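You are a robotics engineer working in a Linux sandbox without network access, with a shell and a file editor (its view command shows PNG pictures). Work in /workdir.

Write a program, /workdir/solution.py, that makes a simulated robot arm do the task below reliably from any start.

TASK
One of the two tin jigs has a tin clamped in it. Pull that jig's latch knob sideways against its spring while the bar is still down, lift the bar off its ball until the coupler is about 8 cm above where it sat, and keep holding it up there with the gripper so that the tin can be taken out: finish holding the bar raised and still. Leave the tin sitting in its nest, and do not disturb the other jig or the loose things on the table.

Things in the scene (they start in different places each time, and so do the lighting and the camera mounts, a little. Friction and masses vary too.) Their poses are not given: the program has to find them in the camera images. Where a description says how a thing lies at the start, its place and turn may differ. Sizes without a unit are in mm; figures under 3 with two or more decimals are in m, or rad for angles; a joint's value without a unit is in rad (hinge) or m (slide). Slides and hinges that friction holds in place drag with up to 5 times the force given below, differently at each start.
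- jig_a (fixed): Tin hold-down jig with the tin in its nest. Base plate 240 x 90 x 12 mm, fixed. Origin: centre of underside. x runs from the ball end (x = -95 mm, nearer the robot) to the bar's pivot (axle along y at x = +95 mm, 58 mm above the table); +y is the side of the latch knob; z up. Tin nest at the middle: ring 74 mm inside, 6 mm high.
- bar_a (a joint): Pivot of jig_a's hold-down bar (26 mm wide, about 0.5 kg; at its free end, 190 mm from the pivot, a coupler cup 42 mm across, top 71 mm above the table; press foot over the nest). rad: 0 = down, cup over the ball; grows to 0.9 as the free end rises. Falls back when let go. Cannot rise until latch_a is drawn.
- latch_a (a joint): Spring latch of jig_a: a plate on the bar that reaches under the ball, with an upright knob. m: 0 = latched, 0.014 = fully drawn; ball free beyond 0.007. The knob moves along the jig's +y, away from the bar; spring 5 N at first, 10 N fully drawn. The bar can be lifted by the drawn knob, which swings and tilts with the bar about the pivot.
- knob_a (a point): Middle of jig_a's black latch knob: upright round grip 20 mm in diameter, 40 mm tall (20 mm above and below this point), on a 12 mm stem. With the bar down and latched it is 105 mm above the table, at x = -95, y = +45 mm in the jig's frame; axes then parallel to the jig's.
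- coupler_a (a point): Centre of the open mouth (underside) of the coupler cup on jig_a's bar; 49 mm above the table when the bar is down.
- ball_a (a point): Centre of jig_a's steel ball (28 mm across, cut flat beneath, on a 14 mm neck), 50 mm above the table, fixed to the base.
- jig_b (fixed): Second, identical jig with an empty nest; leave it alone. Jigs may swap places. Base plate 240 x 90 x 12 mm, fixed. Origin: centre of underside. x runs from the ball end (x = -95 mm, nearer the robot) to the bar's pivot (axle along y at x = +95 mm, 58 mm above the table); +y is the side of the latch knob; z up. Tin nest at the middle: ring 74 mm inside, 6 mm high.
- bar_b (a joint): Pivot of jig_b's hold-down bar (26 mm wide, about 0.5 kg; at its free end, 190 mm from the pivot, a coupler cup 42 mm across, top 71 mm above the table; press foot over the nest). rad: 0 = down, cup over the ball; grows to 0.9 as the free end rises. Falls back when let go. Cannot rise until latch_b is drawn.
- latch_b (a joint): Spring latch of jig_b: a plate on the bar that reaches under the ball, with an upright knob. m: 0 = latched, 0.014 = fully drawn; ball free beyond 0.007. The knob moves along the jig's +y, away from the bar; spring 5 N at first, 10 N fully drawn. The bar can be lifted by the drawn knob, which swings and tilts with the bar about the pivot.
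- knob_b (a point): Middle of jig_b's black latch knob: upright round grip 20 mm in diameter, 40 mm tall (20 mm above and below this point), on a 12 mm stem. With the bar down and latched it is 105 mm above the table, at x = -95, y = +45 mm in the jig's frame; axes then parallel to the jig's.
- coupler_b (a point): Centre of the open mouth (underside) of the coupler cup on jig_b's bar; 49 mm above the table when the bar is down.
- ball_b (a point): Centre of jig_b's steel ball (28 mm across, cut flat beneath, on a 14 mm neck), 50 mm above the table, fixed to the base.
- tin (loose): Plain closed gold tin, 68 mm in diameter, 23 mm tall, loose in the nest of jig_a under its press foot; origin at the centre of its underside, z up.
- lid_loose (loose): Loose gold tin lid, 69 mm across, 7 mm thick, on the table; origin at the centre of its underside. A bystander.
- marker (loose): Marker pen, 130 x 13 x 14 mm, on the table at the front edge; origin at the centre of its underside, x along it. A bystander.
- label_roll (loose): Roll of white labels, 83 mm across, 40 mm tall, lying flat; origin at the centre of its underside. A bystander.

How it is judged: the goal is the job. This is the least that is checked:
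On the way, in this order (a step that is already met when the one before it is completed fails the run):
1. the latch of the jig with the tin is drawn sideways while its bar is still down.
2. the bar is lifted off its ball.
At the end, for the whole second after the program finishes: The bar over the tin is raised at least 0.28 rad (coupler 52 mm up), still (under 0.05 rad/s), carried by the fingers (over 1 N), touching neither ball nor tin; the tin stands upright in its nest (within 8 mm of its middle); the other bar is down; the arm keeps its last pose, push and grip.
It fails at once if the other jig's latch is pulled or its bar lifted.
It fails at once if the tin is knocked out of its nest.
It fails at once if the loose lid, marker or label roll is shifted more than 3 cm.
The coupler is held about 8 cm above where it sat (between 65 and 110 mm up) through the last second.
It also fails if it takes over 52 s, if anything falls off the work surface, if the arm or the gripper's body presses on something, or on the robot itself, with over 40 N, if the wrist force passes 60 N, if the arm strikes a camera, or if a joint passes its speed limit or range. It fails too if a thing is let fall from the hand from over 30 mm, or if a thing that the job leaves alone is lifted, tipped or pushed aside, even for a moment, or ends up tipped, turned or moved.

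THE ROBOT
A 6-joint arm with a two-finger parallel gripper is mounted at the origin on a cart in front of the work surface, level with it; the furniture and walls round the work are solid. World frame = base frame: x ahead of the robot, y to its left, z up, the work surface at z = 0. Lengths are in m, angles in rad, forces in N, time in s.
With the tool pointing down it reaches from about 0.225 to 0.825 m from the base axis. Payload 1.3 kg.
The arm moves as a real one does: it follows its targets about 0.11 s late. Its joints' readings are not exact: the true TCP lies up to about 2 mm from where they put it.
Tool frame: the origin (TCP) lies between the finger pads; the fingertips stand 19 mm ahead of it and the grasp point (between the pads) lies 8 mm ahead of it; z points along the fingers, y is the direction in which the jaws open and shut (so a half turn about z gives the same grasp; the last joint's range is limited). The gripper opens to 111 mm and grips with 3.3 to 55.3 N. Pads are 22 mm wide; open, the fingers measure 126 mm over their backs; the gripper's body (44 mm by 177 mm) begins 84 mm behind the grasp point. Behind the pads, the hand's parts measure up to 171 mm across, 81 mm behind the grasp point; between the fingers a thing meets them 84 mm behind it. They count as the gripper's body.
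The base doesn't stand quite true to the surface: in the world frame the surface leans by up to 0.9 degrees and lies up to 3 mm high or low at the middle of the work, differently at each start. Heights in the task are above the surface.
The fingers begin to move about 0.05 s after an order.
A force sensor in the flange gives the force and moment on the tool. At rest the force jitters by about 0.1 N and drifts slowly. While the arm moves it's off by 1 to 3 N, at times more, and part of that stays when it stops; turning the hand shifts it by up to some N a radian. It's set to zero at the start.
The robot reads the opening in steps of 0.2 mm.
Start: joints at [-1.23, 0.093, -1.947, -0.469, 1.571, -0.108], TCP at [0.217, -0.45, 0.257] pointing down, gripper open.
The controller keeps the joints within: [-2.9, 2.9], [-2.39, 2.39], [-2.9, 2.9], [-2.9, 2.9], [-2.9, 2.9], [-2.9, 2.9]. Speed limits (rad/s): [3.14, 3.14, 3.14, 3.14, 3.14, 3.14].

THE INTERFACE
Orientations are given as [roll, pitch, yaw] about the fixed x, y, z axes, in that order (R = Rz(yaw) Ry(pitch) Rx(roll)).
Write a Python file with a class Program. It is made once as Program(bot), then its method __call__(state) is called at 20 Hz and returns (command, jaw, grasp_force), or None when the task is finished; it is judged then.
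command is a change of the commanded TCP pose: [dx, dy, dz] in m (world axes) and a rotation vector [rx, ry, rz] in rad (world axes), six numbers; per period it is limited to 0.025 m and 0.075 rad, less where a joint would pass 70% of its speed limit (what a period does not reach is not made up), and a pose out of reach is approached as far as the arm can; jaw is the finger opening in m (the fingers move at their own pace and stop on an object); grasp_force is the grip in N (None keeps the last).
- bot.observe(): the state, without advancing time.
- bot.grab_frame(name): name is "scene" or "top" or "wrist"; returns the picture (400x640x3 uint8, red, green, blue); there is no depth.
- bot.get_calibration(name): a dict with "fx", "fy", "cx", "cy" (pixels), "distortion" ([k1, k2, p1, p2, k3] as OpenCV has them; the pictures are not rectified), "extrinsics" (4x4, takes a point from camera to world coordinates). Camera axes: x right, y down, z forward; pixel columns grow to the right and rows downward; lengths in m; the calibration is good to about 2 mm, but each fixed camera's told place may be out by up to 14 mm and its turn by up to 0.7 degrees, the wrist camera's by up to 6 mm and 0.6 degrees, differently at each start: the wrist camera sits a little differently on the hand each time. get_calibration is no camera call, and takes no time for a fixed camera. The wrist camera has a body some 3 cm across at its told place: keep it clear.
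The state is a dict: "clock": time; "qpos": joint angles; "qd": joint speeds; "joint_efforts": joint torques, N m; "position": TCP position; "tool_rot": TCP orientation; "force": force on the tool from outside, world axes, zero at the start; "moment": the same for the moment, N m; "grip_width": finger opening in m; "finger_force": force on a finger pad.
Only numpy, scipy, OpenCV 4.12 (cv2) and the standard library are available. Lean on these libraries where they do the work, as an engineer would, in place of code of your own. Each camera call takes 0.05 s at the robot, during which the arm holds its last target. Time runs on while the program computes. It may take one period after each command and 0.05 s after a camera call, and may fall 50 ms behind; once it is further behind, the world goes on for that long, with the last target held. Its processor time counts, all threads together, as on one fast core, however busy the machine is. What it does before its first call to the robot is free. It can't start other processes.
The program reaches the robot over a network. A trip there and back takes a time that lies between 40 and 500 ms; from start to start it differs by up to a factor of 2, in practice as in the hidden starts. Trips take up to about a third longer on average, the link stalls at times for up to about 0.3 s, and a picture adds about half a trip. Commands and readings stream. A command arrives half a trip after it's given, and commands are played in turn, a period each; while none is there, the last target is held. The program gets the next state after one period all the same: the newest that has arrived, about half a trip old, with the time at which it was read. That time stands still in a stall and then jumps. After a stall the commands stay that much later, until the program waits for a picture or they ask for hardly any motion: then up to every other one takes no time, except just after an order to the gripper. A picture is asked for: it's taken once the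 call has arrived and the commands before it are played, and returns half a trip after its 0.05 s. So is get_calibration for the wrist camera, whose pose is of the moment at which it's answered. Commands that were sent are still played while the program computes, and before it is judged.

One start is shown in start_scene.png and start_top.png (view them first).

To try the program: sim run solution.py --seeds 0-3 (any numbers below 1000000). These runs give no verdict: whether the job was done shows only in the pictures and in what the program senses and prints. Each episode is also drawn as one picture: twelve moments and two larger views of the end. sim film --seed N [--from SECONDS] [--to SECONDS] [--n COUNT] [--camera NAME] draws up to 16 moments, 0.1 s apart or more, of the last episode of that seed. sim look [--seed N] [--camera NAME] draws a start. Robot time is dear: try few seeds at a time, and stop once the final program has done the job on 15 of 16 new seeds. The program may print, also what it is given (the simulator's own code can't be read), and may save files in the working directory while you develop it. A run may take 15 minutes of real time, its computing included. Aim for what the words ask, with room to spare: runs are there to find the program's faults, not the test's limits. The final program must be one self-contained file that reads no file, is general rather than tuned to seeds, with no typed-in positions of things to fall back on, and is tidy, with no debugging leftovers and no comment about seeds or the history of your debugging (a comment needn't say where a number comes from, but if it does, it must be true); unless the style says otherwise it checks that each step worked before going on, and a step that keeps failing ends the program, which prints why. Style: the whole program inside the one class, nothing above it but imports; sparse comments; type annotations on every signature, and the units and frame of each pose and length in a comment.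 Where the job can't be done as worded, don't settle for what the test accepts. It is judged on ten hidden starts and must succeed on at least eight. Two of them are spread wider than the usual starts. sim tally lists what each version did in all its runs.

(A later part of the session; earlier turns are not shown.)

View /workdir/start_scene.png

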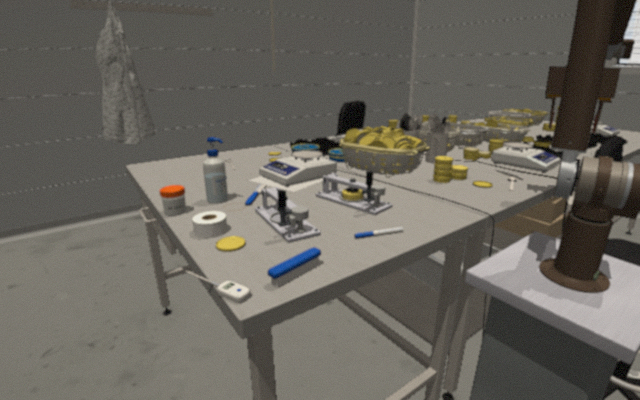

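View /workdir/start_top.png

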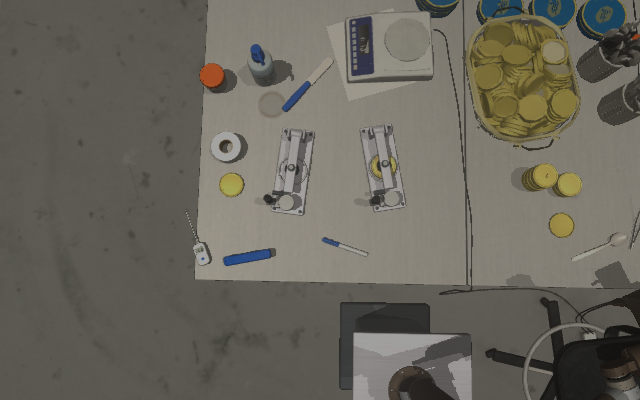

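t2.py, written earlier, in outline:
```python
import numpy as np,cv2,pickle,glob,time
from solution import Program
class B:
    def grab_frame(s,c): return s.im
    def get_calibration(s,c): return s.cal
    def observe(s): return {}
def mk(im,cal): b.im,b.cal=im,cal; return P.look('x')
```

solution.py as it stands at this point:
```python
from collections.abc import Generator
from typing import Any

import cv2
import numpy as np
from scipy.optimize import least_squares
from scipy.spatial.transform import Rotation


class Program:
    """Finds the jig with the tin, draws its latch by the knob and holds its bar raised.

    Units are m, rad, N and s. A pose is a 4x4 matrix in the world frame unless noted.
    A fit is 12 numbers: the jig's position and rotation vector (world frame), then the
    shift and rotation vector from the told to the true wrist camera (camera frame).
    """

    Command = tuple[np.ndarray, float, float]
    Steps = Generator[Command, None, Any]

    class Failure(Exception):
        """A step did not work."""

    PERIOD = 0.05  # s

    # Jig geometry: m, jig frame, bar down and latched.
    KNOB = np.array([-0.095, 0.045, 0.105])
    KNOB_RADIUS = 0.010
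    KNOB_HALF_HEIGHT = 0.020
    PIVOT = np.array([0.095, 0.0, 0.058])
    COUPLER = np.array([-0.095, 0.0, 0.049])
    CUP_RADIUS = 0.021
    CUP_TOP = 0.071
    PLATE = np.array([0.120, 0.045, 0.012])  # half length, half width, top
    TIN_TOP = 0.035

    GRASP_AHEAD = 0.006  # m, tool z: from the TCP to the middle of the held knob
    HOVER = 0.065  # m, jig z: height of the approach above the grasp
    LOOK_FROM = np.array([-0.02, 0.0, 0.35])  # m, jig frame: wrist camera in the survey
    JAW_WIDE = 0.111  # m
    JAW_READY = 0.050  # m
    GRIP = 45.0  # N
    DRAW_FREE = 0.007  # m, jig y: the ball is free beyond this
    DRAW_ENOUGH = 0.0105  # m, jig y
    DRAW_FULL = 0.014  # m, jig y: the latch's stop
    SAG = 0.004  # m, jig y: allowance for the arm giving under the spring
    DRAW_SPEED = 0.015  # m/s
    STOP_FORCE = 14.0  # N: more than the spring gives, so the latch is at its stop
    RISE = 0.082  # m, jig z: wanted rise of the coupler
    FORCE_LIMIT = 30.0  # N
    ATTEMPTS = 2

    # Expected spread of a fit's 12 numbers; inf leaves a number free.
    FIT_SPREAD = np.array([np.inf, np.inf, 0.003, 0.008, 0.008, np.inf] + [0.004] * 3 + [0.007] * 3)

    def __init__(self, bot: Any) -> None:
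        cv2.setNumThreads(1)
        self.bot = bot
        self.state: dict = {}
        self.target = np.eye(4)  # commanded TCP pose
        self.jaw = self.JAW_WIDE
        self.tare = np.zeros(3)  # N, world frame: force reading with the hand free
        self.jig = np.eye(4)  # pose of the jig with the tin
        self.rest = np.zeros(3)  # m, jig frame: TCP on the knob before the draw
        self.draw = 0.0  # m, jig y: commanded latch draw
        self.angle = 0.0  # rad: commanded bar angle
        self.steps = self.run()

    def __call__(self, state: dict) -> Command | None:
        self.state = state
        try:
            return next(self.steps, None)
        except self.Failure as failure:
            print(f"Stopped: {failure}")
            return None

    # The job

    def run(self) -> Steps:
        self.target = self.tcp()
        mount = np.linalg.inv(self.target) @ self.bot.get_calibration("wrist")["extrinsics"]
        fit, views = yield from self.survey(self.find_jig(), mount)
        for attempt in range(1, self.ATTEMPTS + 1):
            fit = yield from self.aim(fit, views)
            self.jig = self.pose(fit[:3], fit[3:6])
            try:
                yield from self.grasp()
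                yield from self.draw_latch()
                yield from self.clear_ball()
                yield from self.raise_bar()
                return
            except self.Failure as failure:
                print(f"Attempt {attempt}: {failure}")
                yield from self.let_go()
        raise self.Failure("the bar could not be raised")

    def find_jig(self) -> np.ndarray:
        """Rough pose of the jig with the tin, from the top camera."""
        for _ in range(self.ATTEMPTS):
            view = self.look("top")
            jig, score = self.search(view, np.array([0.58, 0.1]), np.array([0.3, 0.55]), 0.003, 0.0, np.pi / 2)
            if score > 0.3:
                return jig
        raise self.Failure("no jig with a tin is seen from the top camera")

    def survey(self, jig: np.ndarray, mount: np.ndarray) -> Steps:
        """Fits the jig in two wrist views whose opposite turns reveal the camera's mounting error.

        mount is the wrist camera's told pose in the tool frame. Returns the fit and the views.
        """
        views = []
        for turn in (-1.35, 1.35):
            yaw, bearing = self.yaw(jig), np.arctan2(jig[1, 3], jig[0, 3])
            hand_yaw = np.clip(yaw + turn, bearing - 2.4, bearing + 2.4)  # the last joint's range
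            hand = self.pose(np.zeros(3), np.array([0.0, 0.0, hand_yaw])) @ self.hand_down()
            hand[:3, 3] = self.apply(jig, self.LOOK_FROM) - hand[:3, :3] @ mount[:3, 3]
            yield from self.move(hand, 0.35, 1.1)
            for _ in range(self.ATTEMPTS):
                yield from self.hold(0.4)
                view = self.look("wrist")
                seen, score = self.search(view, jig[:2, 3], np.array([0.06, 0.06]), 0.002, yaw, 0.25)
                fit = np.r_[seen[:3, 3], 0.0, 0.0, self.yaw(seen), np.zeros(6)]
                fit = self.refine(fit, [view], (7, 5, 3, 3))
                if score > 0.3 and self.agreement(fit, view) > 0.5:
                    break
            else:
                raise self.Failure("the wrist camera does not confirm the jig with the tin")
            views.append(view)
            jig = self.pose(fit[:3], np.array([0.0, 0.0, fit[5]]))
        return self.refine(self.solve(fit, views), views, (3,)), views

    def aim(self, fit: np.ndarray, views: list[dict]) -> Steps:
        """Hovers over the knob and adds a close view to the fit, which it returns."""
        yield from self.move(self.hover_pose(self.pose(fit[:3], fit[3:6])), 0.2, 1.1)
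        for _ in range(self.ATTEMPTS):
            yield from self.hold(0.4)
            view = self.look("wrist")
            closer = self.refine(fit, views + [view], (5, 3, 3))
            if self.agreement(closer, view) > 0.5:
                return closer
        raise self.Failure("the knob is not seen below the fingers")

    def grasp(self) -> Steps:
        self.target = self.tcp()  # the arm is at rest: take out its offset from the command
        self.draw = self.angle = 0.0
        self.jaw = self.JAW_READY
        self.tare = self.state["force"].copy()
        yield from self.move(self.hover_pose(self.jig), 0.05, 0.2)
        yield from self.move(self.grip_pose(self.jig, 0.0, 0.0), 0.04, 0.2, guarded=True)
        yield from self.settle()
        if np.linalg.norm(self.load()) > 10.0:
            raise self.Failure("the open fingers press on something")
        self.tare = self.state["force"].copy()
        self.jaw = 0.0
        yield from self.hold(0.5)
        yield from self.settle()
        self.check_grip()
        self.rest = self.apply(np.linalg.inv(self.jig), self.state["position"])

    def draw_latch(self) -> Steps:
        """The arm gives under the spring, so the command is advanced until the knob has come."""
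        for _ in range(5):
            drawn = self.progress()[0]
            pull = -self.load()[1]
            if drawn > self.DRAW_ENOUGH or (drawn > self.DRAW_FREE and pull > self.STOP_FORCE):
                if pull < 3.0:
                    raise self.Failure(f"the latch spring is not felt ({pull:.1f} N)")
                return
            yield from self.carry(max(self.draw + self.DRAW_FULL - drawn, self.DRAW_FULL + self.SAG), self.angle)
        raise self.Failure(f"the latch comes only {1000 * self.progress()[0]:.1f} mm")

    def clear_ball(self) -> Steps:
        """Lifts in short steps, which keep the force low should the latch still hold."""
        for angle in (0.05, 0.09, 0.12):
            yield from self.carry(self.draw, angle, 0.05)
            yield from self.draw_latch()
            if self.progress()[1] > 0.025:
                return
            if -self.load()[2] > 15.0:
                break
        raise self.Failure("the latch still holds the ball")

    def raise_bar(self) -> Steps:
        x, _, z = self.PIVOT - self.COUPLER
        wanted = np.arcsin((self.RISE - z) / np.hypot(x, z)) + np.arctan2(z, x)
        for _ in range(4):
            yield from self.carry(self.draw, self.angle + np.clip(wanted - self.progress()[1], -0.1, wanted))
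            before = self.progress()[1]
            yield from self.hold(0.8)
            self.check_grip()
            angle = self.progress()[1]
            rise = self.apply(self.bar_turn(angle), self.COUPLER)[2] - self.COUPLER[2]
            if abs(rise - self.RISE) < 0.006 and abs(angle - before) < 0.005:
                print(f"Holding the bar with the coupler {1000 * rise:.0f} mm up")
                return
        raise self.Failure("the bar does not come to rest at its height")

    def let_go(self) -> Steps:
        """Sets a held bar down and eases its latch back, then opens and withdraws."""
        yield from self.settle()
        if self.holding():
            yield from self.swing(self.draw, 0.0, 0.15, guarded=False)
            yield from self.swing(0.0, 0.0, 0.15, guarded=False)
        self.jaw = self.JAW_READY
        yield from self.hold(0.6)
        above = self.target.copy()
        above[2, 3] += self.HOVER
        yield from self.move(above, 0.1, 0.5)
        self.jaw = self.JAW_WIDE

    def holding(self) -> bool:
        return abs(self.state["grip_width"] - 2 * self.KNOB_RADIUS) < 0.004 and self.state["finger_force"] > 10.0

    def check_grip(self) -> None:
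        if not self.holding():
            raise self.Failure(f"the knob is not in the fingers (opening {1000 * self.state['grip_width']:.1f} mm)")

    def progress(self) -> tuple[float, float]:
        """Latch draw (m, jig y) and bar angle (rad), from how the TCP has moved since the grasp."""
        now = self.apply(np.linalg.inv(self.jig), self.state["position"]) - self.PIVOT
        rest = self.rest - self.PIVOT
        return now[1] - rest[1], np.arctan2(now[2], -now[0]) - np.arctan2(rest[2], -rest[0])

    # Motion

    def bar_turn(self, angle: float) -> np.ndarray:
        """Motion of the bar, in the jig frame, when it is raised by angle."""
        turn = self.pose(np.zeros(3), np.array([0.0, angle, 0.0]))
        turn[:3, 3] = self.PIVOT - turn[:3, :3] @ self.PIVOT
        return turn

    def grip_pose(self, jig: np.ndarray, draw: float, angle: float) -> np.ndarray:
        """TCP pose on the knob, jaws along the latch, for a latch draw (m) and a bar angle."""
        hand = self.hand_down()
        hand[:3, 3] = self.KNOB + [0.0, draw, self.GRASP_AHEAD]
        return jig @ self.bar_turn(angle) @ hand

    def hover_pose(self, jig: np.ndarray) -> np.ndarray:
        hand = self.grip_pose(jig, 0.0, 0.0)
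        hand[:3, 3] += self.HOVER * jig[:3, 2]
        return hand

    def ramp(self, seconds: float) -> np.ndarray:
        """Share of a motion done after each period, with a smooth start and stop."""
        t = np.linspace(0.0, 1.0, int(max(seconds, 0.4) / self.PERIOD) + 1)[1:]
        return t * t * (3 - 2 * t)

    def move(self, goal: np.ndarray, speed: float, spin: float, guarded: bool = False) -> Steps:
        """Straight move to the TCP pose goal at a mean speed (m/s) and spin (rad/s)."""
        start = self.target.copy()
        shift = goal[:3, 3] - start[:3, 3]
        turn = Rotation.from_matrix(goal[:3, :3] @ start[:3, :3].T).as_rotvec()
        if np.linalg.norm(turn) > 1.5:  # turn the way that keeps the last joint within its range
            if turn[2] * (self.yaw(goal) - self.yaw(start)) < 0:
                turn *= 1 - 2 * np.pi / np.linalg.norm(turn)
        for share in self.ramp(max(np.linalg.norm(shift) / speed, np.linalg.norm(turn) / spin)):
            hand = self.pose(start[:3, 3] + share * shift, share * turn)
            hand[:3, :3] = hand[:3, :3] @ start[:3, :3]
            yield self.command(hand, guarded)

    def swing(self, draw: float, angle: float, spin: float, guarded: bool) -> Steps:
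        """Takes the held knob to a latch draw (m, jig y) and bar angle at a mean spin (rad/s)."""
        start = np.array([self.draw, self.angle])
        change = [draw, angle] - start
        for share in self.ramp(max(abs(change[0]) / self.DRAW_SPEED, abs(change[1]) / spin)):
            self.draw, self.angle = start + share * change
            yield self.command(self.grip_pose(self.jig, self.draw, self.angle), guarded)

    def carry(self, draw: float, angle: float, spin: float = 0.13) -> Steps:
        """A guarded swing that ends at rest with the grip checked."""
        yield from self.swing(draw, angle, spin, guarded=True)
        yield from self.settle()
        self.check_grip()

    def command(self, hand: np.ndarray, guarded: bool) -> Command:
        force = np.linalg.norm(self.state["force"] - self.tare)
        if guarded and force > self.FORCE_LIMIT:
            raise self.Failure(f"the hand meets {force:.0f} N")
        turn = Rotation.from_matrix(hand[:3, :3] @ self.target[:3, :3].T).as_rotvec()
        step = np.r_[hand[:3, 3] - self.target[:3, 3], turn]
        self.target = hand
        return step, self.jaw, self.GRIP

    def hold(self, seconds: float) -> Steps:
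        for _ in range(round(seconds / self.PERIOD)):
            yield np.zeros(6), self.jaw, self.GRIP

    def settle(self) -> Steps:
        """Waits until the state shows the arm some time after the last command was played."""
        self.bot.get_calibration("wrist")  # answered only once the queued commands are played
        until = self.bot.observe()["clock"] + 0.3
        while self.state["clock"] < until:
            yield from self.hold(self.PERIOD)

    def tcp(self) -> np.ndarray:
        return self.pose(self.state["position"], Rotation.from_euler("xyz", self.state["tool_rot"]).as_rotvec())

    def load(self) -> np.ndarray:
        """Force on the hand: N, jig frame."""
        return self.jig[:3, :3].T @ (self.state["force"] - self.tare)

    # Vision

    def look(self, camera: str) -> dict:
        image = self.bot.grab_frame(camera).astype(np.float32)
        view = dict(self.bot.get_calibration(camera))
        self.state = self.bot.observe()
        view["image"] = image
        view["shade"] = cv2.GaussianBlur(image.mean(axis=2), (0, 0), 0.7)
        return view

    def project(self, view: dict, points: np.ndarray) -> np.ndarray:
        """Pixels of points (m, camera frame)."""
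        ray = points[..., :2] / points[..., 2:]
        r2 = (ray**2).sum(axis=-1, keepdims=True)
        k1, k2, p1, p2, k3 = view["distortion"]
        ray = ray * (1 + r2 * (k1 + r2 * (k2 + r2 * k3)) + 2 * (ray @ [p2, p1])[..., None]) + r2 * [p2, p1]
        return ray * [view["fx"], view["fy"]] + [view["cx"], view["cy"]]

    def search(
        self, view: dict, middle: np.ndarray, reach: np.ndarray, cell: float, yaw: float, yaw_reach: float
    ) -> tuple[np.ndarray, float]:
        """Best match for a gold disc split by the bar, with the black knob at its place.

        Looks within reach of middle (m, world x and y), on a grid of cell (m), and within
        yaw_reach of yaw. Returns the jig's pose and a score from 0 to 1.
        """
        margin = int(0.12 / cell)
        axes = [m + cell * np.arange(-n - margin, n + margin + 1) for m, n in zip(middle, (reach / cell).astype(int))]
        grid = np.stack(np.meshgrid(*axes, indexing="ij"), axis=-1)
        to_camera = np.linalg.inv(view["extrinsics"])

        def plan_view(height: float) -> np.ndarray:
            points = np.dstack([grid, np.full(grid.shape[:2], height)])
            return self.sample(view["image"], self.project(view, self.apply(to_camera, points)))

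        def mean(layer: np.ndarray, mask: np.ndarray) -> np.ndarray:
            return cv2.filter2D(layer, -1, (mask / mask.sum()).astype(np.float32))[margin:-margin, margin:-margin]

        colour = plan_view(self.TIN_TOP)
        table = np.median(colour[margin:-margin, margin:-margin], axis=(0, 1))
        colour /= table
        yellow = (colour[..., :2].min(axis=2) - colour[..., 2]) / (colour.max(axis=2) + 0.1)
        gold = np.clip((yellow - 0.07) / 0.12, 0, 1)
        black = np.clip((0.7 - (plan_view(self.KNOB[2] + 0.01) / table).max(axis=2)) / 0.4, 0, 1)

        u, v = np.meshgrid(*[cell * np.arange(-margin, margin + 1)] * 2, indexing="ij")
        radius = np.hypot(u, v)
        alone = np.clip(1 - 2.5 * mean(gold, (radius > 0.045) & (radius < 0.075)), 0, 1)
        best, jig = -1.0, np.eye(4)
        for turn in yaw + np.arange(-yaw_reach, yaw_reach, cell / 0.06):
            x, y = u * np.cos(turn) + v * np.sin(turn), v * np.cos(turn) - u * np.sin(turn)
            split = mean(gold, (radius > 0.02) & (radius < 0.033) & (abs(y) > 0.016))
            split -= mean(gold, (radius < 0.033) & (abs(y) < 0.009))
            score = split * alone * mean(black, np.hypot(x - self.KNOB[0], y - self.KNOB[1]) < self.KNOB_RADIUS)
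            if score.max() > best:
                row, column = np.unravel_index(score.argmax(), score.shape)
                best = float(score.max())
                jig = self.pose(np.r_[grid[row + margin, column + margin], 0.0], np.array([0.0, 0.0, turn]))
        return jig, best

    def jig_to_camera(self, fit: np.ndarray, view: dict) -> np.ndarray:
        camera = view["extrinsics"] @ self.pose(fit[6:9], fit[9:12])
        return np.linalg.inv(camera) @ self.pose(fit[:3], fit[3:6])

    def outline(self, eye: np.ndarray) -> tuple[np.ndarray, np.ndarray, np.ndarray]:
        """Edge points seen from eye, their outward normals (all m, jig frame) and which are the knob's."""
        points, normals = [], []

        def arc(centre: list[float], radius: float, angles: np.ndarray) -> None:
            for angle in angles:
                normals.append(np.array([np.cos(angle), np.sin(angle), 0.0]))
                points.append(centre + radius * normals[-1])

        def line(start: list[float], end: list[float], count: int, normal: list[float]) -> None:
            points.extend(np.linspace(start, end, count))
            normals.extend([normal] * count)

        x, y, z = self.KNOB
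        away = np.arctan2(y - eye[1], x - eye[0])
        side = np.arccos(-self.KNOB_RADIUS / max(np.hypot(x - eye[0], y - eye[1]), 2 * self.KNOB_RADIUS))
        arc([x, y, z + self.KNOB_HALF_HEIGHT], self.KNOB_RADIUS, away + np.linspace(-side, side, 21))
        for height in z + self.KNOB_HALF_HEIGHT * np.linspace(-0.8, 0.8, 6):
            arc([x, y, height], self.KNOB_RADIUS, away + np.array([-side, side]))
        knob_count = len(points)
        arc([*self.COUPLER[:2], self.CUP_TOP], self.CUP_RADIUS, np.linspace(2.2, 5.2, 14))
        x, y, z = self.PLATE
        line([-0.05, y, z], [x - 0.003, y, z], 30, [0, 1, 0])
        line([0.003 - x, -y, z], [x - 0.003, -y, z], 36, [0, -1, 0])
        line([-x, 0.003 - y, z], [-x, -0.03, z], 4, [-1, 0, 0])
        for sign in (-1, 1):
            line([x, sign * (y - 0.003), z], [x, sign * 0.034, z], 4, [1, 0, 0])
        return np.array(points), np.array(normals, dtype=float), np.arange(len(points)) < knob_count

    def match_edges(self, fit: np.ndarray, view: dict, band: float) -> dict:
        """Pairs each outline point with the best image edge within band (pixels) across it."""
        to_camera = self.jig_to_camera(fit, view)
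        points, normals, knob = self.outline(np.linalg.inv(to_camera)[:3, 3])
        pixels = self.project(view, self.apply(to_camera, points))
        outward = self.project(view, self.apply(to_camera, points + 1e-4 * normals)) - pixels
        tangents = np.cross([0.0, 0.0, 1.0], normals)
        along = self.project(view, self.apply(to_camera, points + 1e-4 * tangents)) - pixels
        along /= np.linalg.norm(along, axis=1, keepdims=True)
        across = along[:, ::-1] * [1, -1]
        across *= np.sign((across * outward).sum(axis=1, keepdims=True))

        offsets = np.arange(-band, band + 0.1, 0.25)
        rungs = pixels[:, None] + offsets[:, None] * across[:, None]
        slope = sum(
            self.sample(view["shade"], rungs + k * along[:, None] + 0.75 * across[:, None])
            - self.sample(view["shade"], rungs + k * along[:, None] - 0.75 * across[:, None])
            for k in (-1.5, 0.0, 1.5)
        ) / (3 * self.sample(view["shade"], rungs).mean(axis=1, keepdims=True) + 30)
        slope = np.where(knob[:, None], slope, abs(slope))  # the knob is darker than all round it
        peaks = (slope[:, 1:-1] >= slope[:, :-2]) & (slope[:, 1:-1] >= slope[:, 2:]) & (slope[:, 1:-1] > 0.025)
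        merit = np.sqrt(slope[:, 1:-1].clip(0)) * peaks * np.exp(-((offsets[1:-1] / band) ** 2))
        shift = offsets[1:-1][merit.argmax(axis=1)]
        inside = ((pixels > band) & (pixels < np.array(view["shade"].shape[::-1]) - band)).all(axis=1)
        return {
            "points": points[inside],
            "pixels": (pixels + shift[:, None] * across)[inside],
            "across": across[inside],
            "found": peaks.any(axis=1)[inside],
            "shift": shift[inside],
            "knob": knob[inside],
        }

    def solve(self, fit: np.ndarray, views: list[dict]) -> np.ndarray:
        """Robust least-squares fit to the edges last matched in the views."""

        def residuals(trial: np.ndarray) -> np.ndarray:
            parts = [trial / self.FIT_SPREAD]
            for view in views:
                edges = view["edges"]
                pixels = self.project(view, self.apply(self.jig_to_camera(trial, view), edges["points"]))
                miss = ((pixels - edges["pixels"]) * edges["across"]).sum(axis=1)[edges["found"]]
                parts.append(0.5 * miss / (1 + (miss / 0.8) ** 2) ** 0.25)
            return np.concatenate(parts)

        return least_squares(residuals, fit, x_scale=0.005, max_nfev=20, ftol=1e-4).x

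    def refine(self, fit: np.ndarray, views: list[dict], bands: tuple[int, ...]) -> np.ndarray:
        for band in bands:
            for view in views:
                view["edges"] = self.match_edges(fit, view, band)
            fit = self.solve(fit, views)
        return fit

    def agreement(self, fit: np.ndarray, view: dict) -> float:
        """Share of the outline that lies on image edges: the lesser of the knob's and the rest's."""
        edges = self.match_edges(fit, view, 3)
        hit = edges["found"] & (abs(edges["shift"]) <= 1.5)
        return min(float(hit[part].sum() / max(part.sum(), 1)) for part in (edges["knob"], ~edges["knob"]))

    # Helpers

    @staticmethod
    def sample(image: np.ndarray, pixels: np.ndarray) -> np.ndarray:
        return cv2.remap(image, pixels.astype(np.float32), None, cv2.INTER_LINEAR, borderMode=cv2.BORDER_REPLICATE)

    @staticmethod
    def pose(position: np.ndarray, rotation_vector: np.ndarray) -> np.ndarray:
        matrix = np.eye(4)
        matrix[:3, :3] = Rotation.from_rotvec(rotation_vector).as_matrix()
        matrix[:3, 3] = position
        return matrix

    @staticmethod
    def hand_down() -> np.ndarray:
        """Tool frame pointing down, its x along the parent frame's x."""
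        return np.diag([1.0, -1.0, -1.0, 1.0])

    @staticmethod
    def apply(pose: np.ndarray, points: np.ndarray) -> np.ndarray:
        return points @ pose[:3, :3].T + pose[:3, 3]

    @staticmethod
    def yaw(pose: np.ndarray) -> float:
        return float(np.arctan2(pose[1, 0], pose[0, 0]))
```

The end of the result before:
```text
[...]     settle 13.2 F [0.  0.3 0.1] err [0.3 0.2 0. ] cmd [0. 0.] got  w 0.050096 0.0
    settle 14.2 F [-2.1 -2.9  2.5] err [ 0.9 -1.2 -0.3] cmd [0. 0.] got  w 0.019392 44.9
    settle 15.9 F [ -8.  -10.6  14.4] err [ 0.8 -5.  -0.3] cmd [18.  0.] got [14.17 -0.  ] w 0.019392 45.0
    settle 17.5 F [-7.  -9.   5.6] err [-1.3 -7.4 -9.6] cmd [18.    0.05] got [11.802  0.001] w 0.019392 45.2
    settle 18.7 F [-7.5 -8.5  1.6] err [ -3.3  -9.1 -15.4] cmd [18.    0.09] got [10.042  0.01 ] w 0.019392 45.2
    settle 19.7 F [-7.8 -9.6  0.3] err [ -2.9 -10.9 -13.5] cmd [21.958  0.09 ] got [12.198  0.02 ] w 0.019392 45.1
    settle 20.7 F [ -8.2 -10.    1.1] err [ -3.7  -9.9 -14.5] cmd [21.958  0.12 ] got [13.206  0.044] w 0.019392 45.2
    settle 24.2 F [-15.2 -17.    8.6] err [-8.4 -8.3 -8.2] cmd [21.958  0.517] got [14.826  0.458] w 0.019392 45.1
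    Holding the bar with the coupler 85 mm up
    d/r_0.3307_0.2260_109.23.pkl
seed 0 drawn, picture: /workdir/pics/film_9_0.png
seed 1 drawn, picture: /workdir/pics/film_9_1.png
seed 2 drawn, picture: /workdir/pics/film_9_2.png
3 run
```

```bash
cd /workdir; cat > ov.py <<'E'
import sys,pickle,numpy as np,cv2
from t2 import P,mk,draw
from scipy.optimize import minimize
tiles=[];t2=[]
for f in sys.argv[1:]:
    D=pickle.load(open(f,'rb'));fit=D['fits'][-1];v=mk(*D['ex']['wrist']);dr,an=D['prog']
    T=P.jig_to_camera(fit,v);a=np.linspace(0,6.28,40);C=np.c_[np.cos(a),np.sin(a),0*a]
    im=cv2.resize(np.uint8(255*(v['image'][...,::-1]/200).clip(0,1)**.7),None,fx=2,fy=2,interpolation=cv2.INTER_CUBIC)
    def pts(an): return [P.apply(P.bar_turn(an),p) for p in (C*.021+[-.095,0,.071],C*.01+[-.095,.045+dr,.125])]
    for p in pts(an)+[P.outline(np.array([0,0,1.]))[0][47:],C*.034+[0,0,.035]]:
        for q in P.project(v,P.apply(T,p)): cv2.circle(im,tuple(np.int32((q*2+.5)*8)),9,(0,255,0),-1,cv2.LINE_AA,3)
    sc=cv2.resize(D['ex']['scene'][0][90:270,220:440,::-1],(480,393),interpolation=cv2.INTER_CUBIC)
    tiles.append(np.vstack([im[:680,380:860],sc]))
    t2.append(np.vstack([draw(fit,w)[:520,300:940] for w in D['vs'][1:4]]))
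n=4
while len(tiles)%n and len(tiles)>n: tiles.append(tiles[0]*0)
cv2.imwrite('z.png',np.vstack([np.hstack(tiles[i:i+n]) for i in range(0,len(tiles),n)]))
cv2.imwrite('z2.png',np.hstack(t2[:3]))
E
python3 ov.py d/r_0.3518_0.2483_109.03.pkl d/r_0.3592_0.2540_104.70.pkl d/r_0.3307_0.2260_109.23.pkl
```

View /workdir/z.png

View /workdir/z2.png

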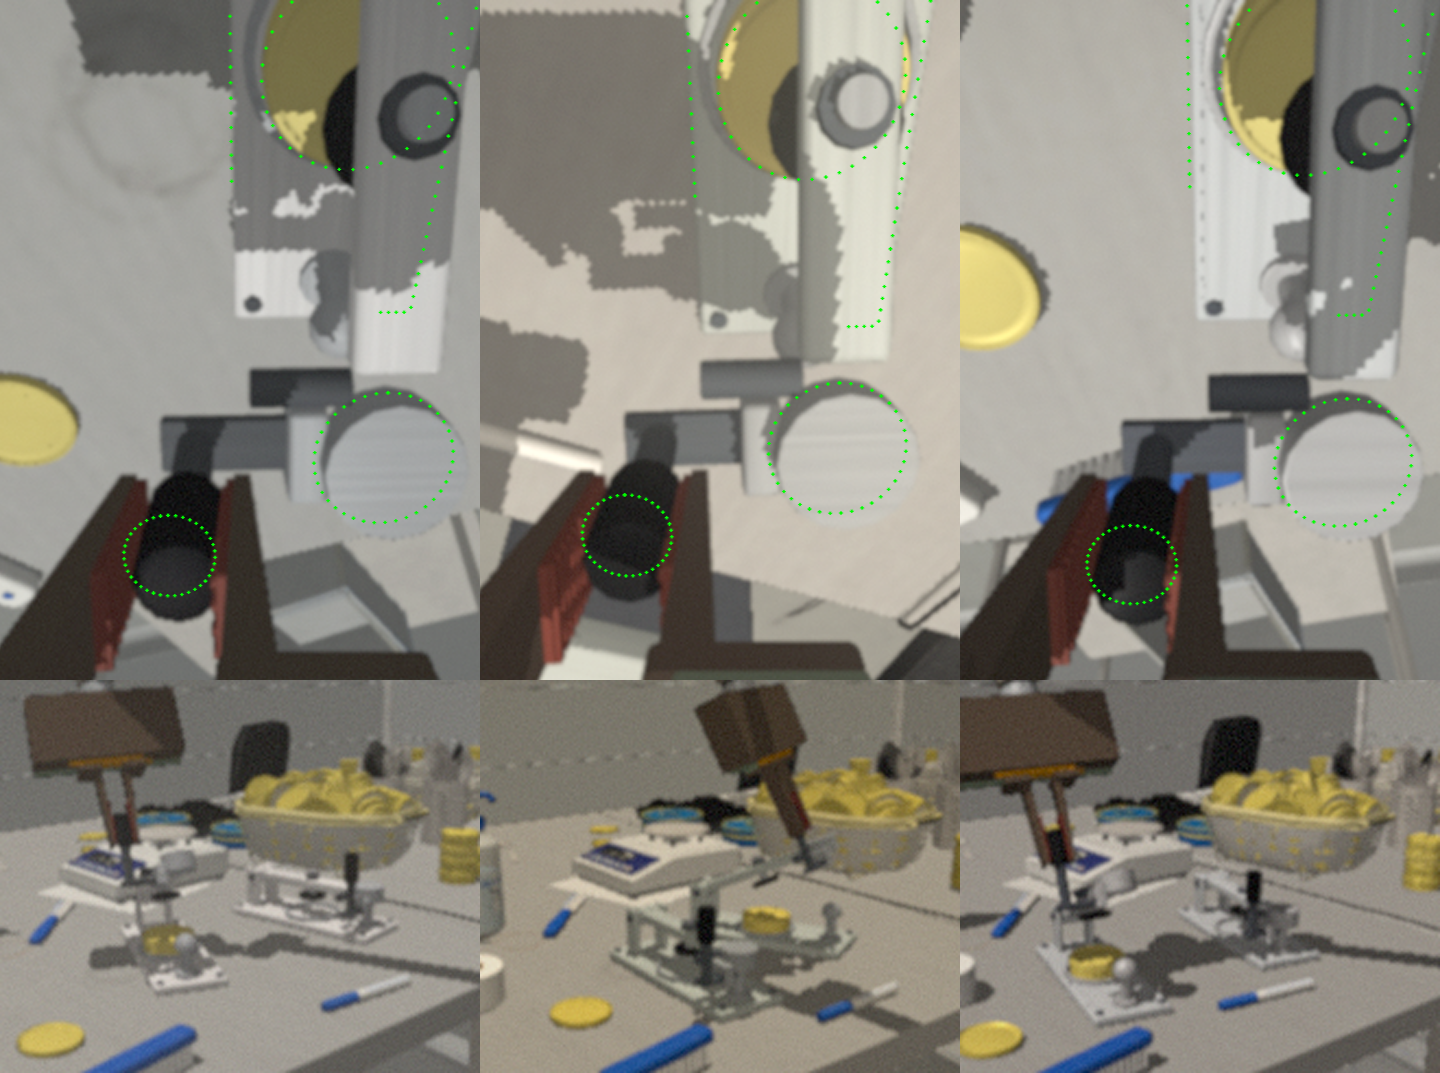

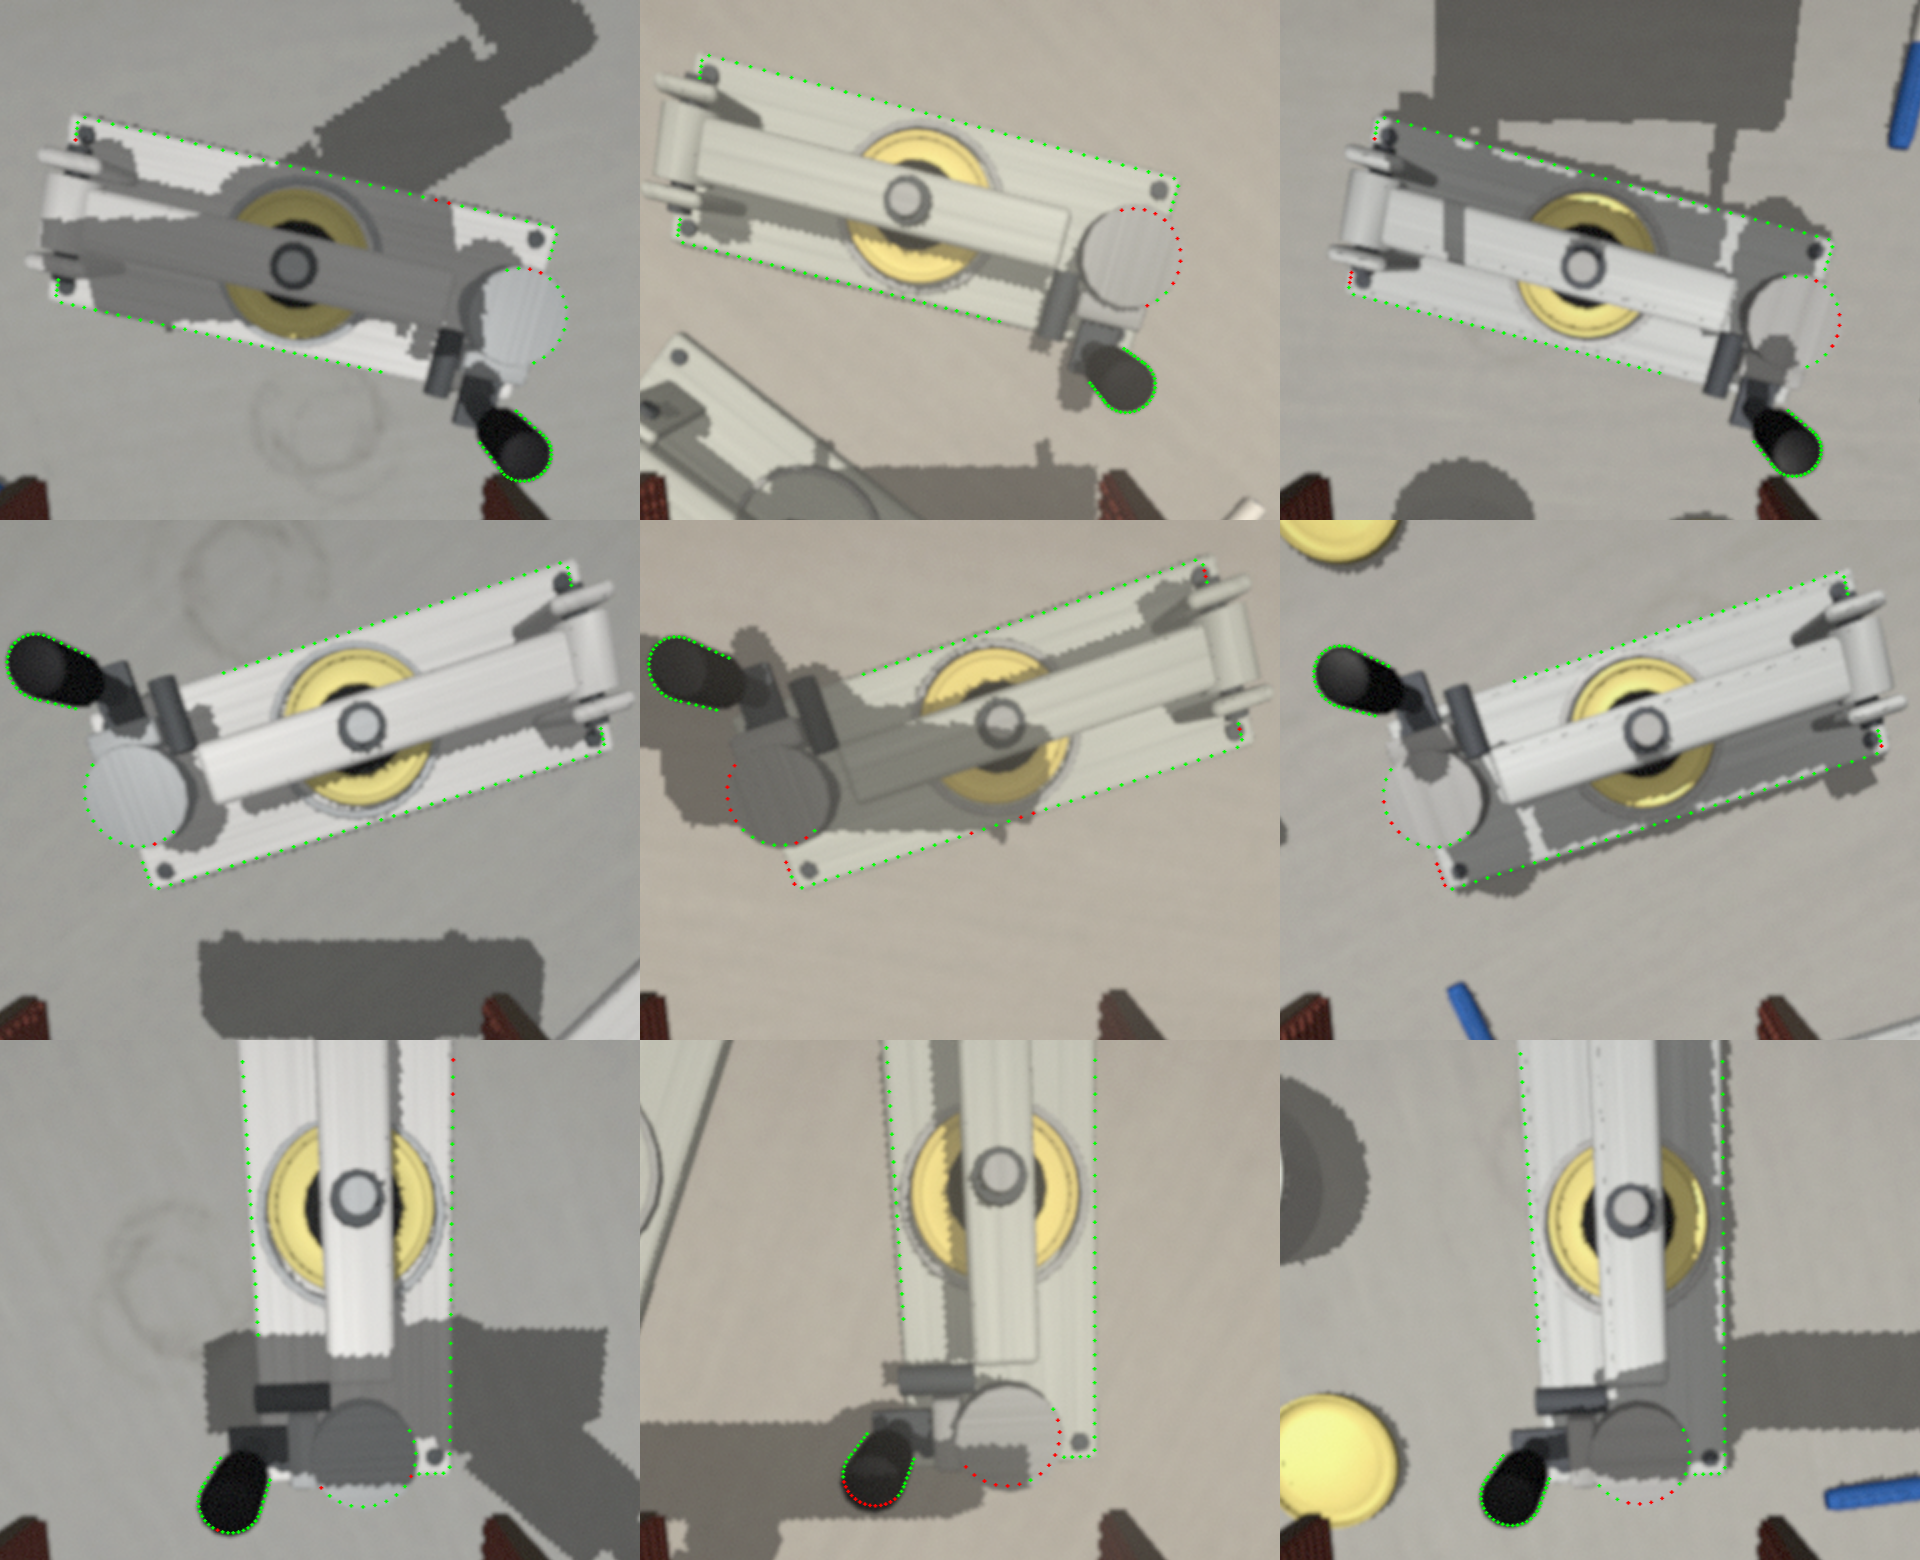

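```bash
cd /workdir; cat > orth.py <<'E'
import sys,pickle,numpy as np,cv2
from t2 import P
rows=[]
for f in sys.argv[1:]:
    D=pickle.load(open(f,'rb'));fit=D['fits'][-1];r=[]
    for v in D['vs'][1:3]:
        X,Y=np.meshgrid(np.arange(-.135,.135,.0003),np.arange(.06,-.06,-.0003))
        im=cv2.remap(v['image'],P.project(v,P.apply(P.jig_to_camera(fit,v),np.dstack([X,Y,X*0+.012]))).astype(np.float32),None,cv2.INTER_CUBIC)
        im=np.uint8(255*(im[...,::-1]/200).clip(0,1)**.7).copy()
        for x in np.arange(-.12,.121,.01):
            for y in (-.045,-.035,.035,.045): cv2.circle(im,(int((x+.135)/.0003),int((.06-y)/.0003)),1,(0,0,255),-1)
        r.append(im)
    rows.append(np.hstack(r))
cv2.imwrite('z.png',np.vstack(rows))
E
python3 orth.py d/r_0.3518_0.2483_109.03.pkl d/r_0.3592_0.2540_104.70.pkl d/r_0.3307_0.2260_109.23.pkl
```

View /workdir/z.png

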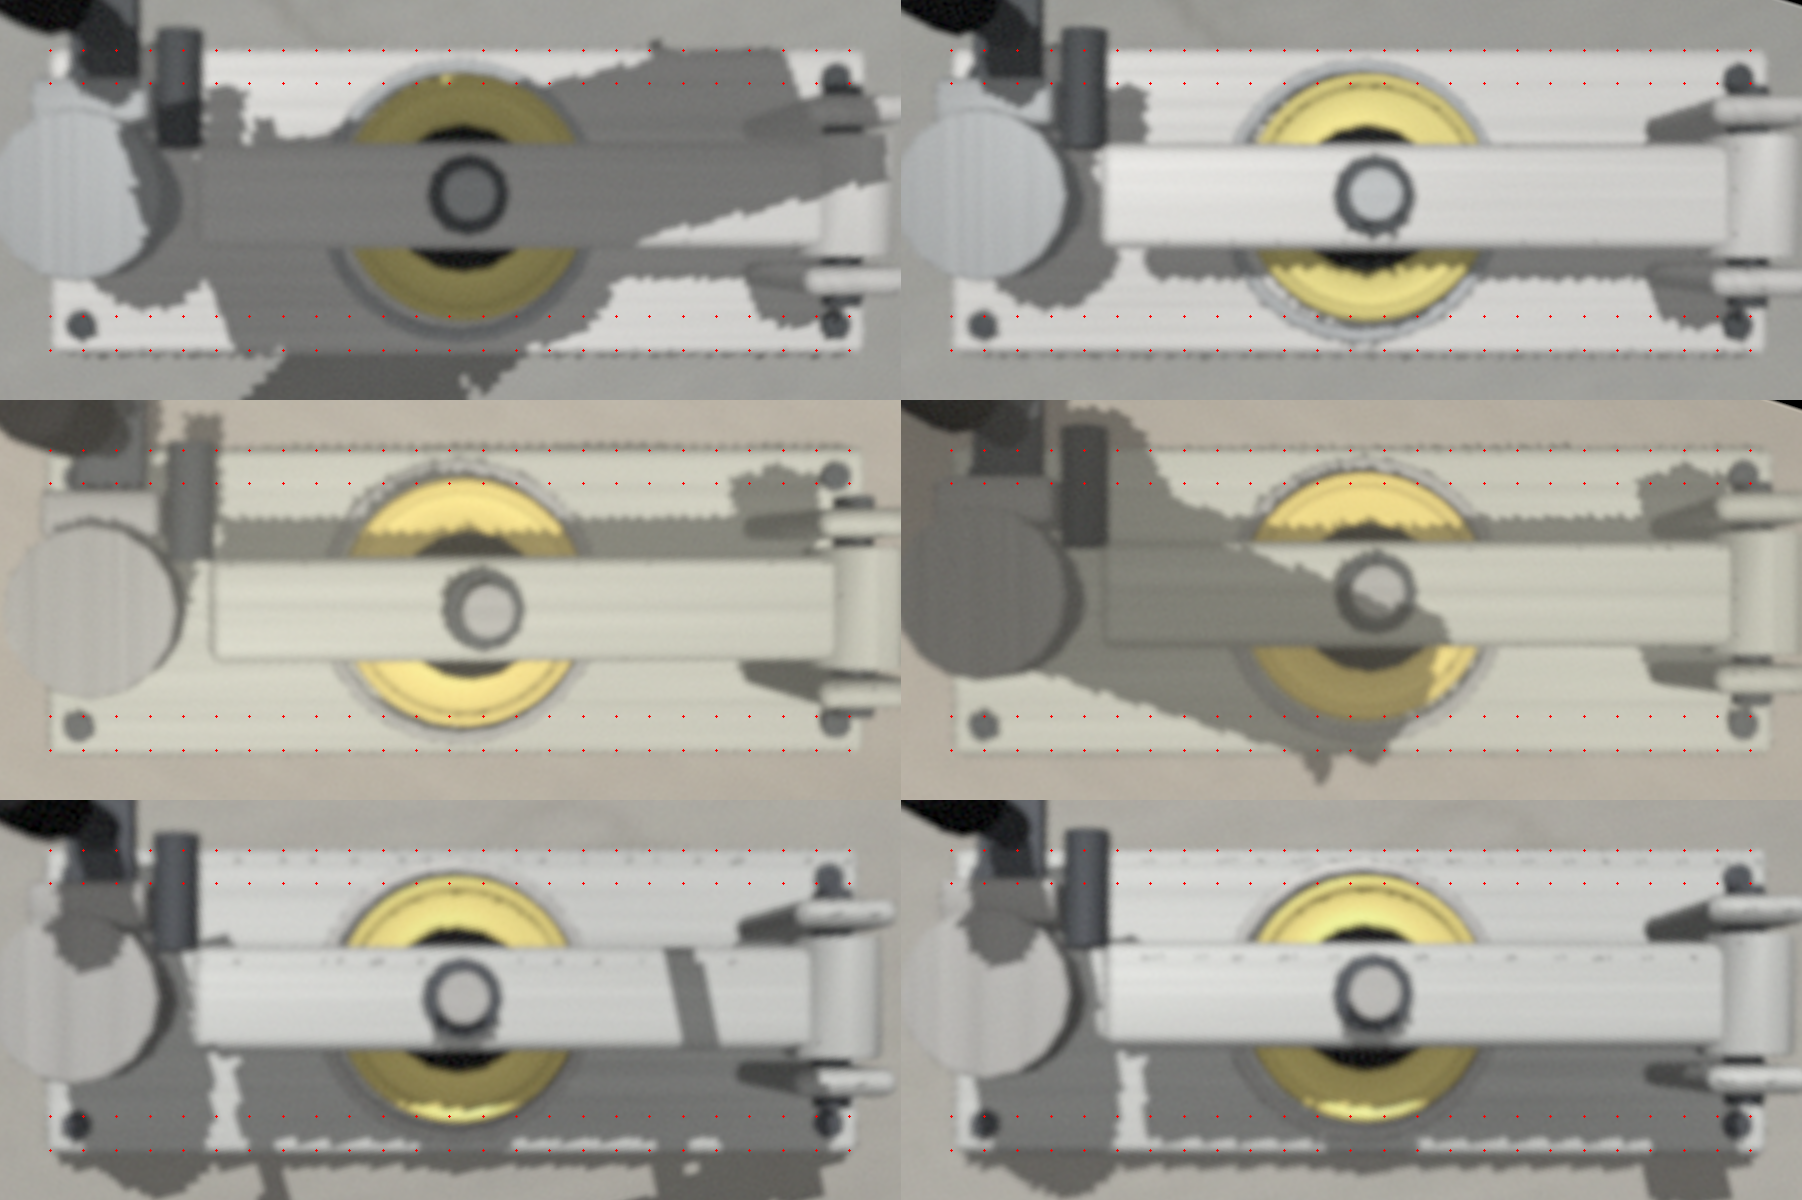

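```bash
cd /workdir; python3 - <<'E'
s=open('solution.py').read()
s=s.replace('''        knob_count = len(points)
''','''        parts = [self.ON_KNOB] * len(points)
        x, y, z = self.SCREW
        arc([-x, -y, z], self.SCREW_RADIUS, np.linspace(0, 2 * np.pi, 12, endpoint=False))
        for sign in (-1, 1):
            arc([x, sign * y, z], self.SCREW_RADIUS, sign * np.linspace(0, np.pi, 8))
        parts += [self.ON_SCREW] * (len(points) - len(parts))
''')
s=s.replace('''        for sign in (-1, 1):
            line([x, sign * (y - 0.003), z], [x, sign * 0.034, z], 4, [1, 0, 0])
        return np.array(points), np.array(normals, dtype=float), np.arange(len(points)) < knob_count
''','''        parts += [self.ON_METAL] * (len(points) - len(parts))
        return np.array(points), np.array(normals, dtype=float), np.array(parts)
''')
s=s.replace('''        line([-x, 0.003 - y, z], [-x, -0.03, z], 4, [-1, 0, 0])
''','')
s=s.replace("and which are the knob's.","and the part each is on.")
s=s.replace("points, normals, knob = self","points, normals, parts = self")
s=s.replace("np.where(knob[:, None], slope, abs(slope))  # the knob is darker than all round it","np.where(parts[:, None] == self.ON_METAL, abs(slope), slope)  # knob and screws are darker inside")
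s=s.replace('"knob": knob[inside]','"knob": parts[inside] == self.ON_KNOB')
s=s.replace('''    TIN_TOP = 0.035
''','''    SCREW = np.array([0.1115, 0.0365, 0.012])  # heads in the plate's corners, measured in pictures
    SCREW_RADIUS = 0.004
    TIN_TOP = 0.035
    ON_KNOB, ON_SCREW, ON_METAL = range(3)
''')
s=s.replace("for angle in (0.05, 0.09, 0.12):","for angle in (0.06, 0.10, 0.14, 0.18):")
s=s.replace("(7, 5, 3, 3)","(7, 5, 4, 3)")
open('solution.py','w').write(s)
E
cat > refit.py <<'E'
import sys,pickle,numpy as np
from t2 import P
for f in sys.argv[1:]:
    D=pickle.load(open(f,'rb'));vs=D['vs'][1:4];g=D['fits'][0]
    for v in vs[:2]:
        j,s=P.search(v,g[:2],np.array([.06,.06]),.002,g[5],.25)
        fit=P.refine(np.r_[j[:3,3],0,0,P.yaw(j),np.zeros(6)],[v],(7,5,4,3));print(' ',fit,P.agreement(fit,v))
    fit=P.refine(P.solve(fit,vs[:2]),vs[:2],(3,));print('2',fit,np.array([P.agreement(fit,v) for v in vs]))
    fit=P.refine(fit,vs,(5,3,3));print('3',fit,np.array([P.agreement(fit,v) for v in vs]))
    K=lambda f:P.apply(P.pose(f[:3],f[3:6]),P.KNOB)
    print('knob change',(K(fit)-K(D['fits'][-1]))*1000)
    D['fits'].append(fit);pickle.dump(D,open(f.replace('r_','x_'),'wb'))
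E
python3 refit.py d/r_0.3518_0.2483_109.03.pkl d/r_0.3592_0.2540_104.70.pkl d/r_0.3307_0.2260_109.23.pkl; python3 ov.py d/x_*
```

View /workdir/z.png

```text
  [ 0.5993  0.2502 -0.0002  0.0013 -0.0043 -0.3681  0.      0.0001 -0.0004  0.0009  0.0032  0.0007] 0.9907407407407407
  [ 0.5932  0.247  -0.0006  0.0004 -0.0012 -0.3722  0.      0.0002 -0.0011 -0.0007 -0.0006 -0.0001] 1.0
2 [ 0.5974  0.2478 -0.0004  0.0008 -0.0049 -0.3703  0.001  -0.0019 -0.0011  0.0026  0.0045  0.001 ] [0.9907 1.     0.7273]
3 [ 0.5972  0.2481 -0.0005  0.0005 -0.0042 -0.3681  0.0001 -0.0026 -0.0016  0.0004  0.0077  0.0002] [0.9722 0.9537 0.8   ]
knob change [ 0.7447 -0.8476  0.6524]
  [ 0.5928  0.1187 -0.0025  0.0021  0.0001  0.4632 -0.      0.001  -0.0044  0.0017  0.0003  0.0001] 0.9166666666666666
  [ 0.5835  0.1122 -0.002  -0.0005 -0.0003  0.4597 -0.      0.0008 -0.0035  0.0006 -0.0002 -0.    ] 0.8240740740740741
2 [ 0.5889  0.1143 -0.0024  0.0008 -0.0009  0.4613  0.0055  0.001  -0.0041  0.0041  0.0012  0.0005] [0.9074 0.8889 0.5753]
3 [ 0.588   0.114  -0.0031 -0.0024  0.0006  0.4638  0.004   0.0009 -0.0054  0.0026  0.0081  0.0006] [0.8611 0.8148 0.6364]
knob change [1.0371 0.0683 0.6236]
  [ 0.5513  0.3287 -0.002   0.002  -0.0019 -0.2083  0.      0.0007 -0.0035  0.0013  0.0015  0.0003] 0.9722222222222222
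  [ 0.5481  0.3209 -0.002   0.003  -0.0056 -0.2096  0.      0.0007 -0.0035 -0.0036 -0.0028 -0.0006] 0.9722222222222222
2 [ 0.5519  0.3251 -0.0021  0.0042 -0.0078 -0.209   0.001  -0.0033 -0.0045 -0.0002 -0.0019 -0.0004] [0.963  0.9815 0.7692]
3 [ 0.5516  0.3252 -0.0022  0.0037 -0.0074 -0.2098  0.0005 -0.0036 -0.0049 -0.001   0.0001  0.0012] [0.9444 0.9352 0.8718]
knob change [ 0.5675 -0.462   0.3795]
```

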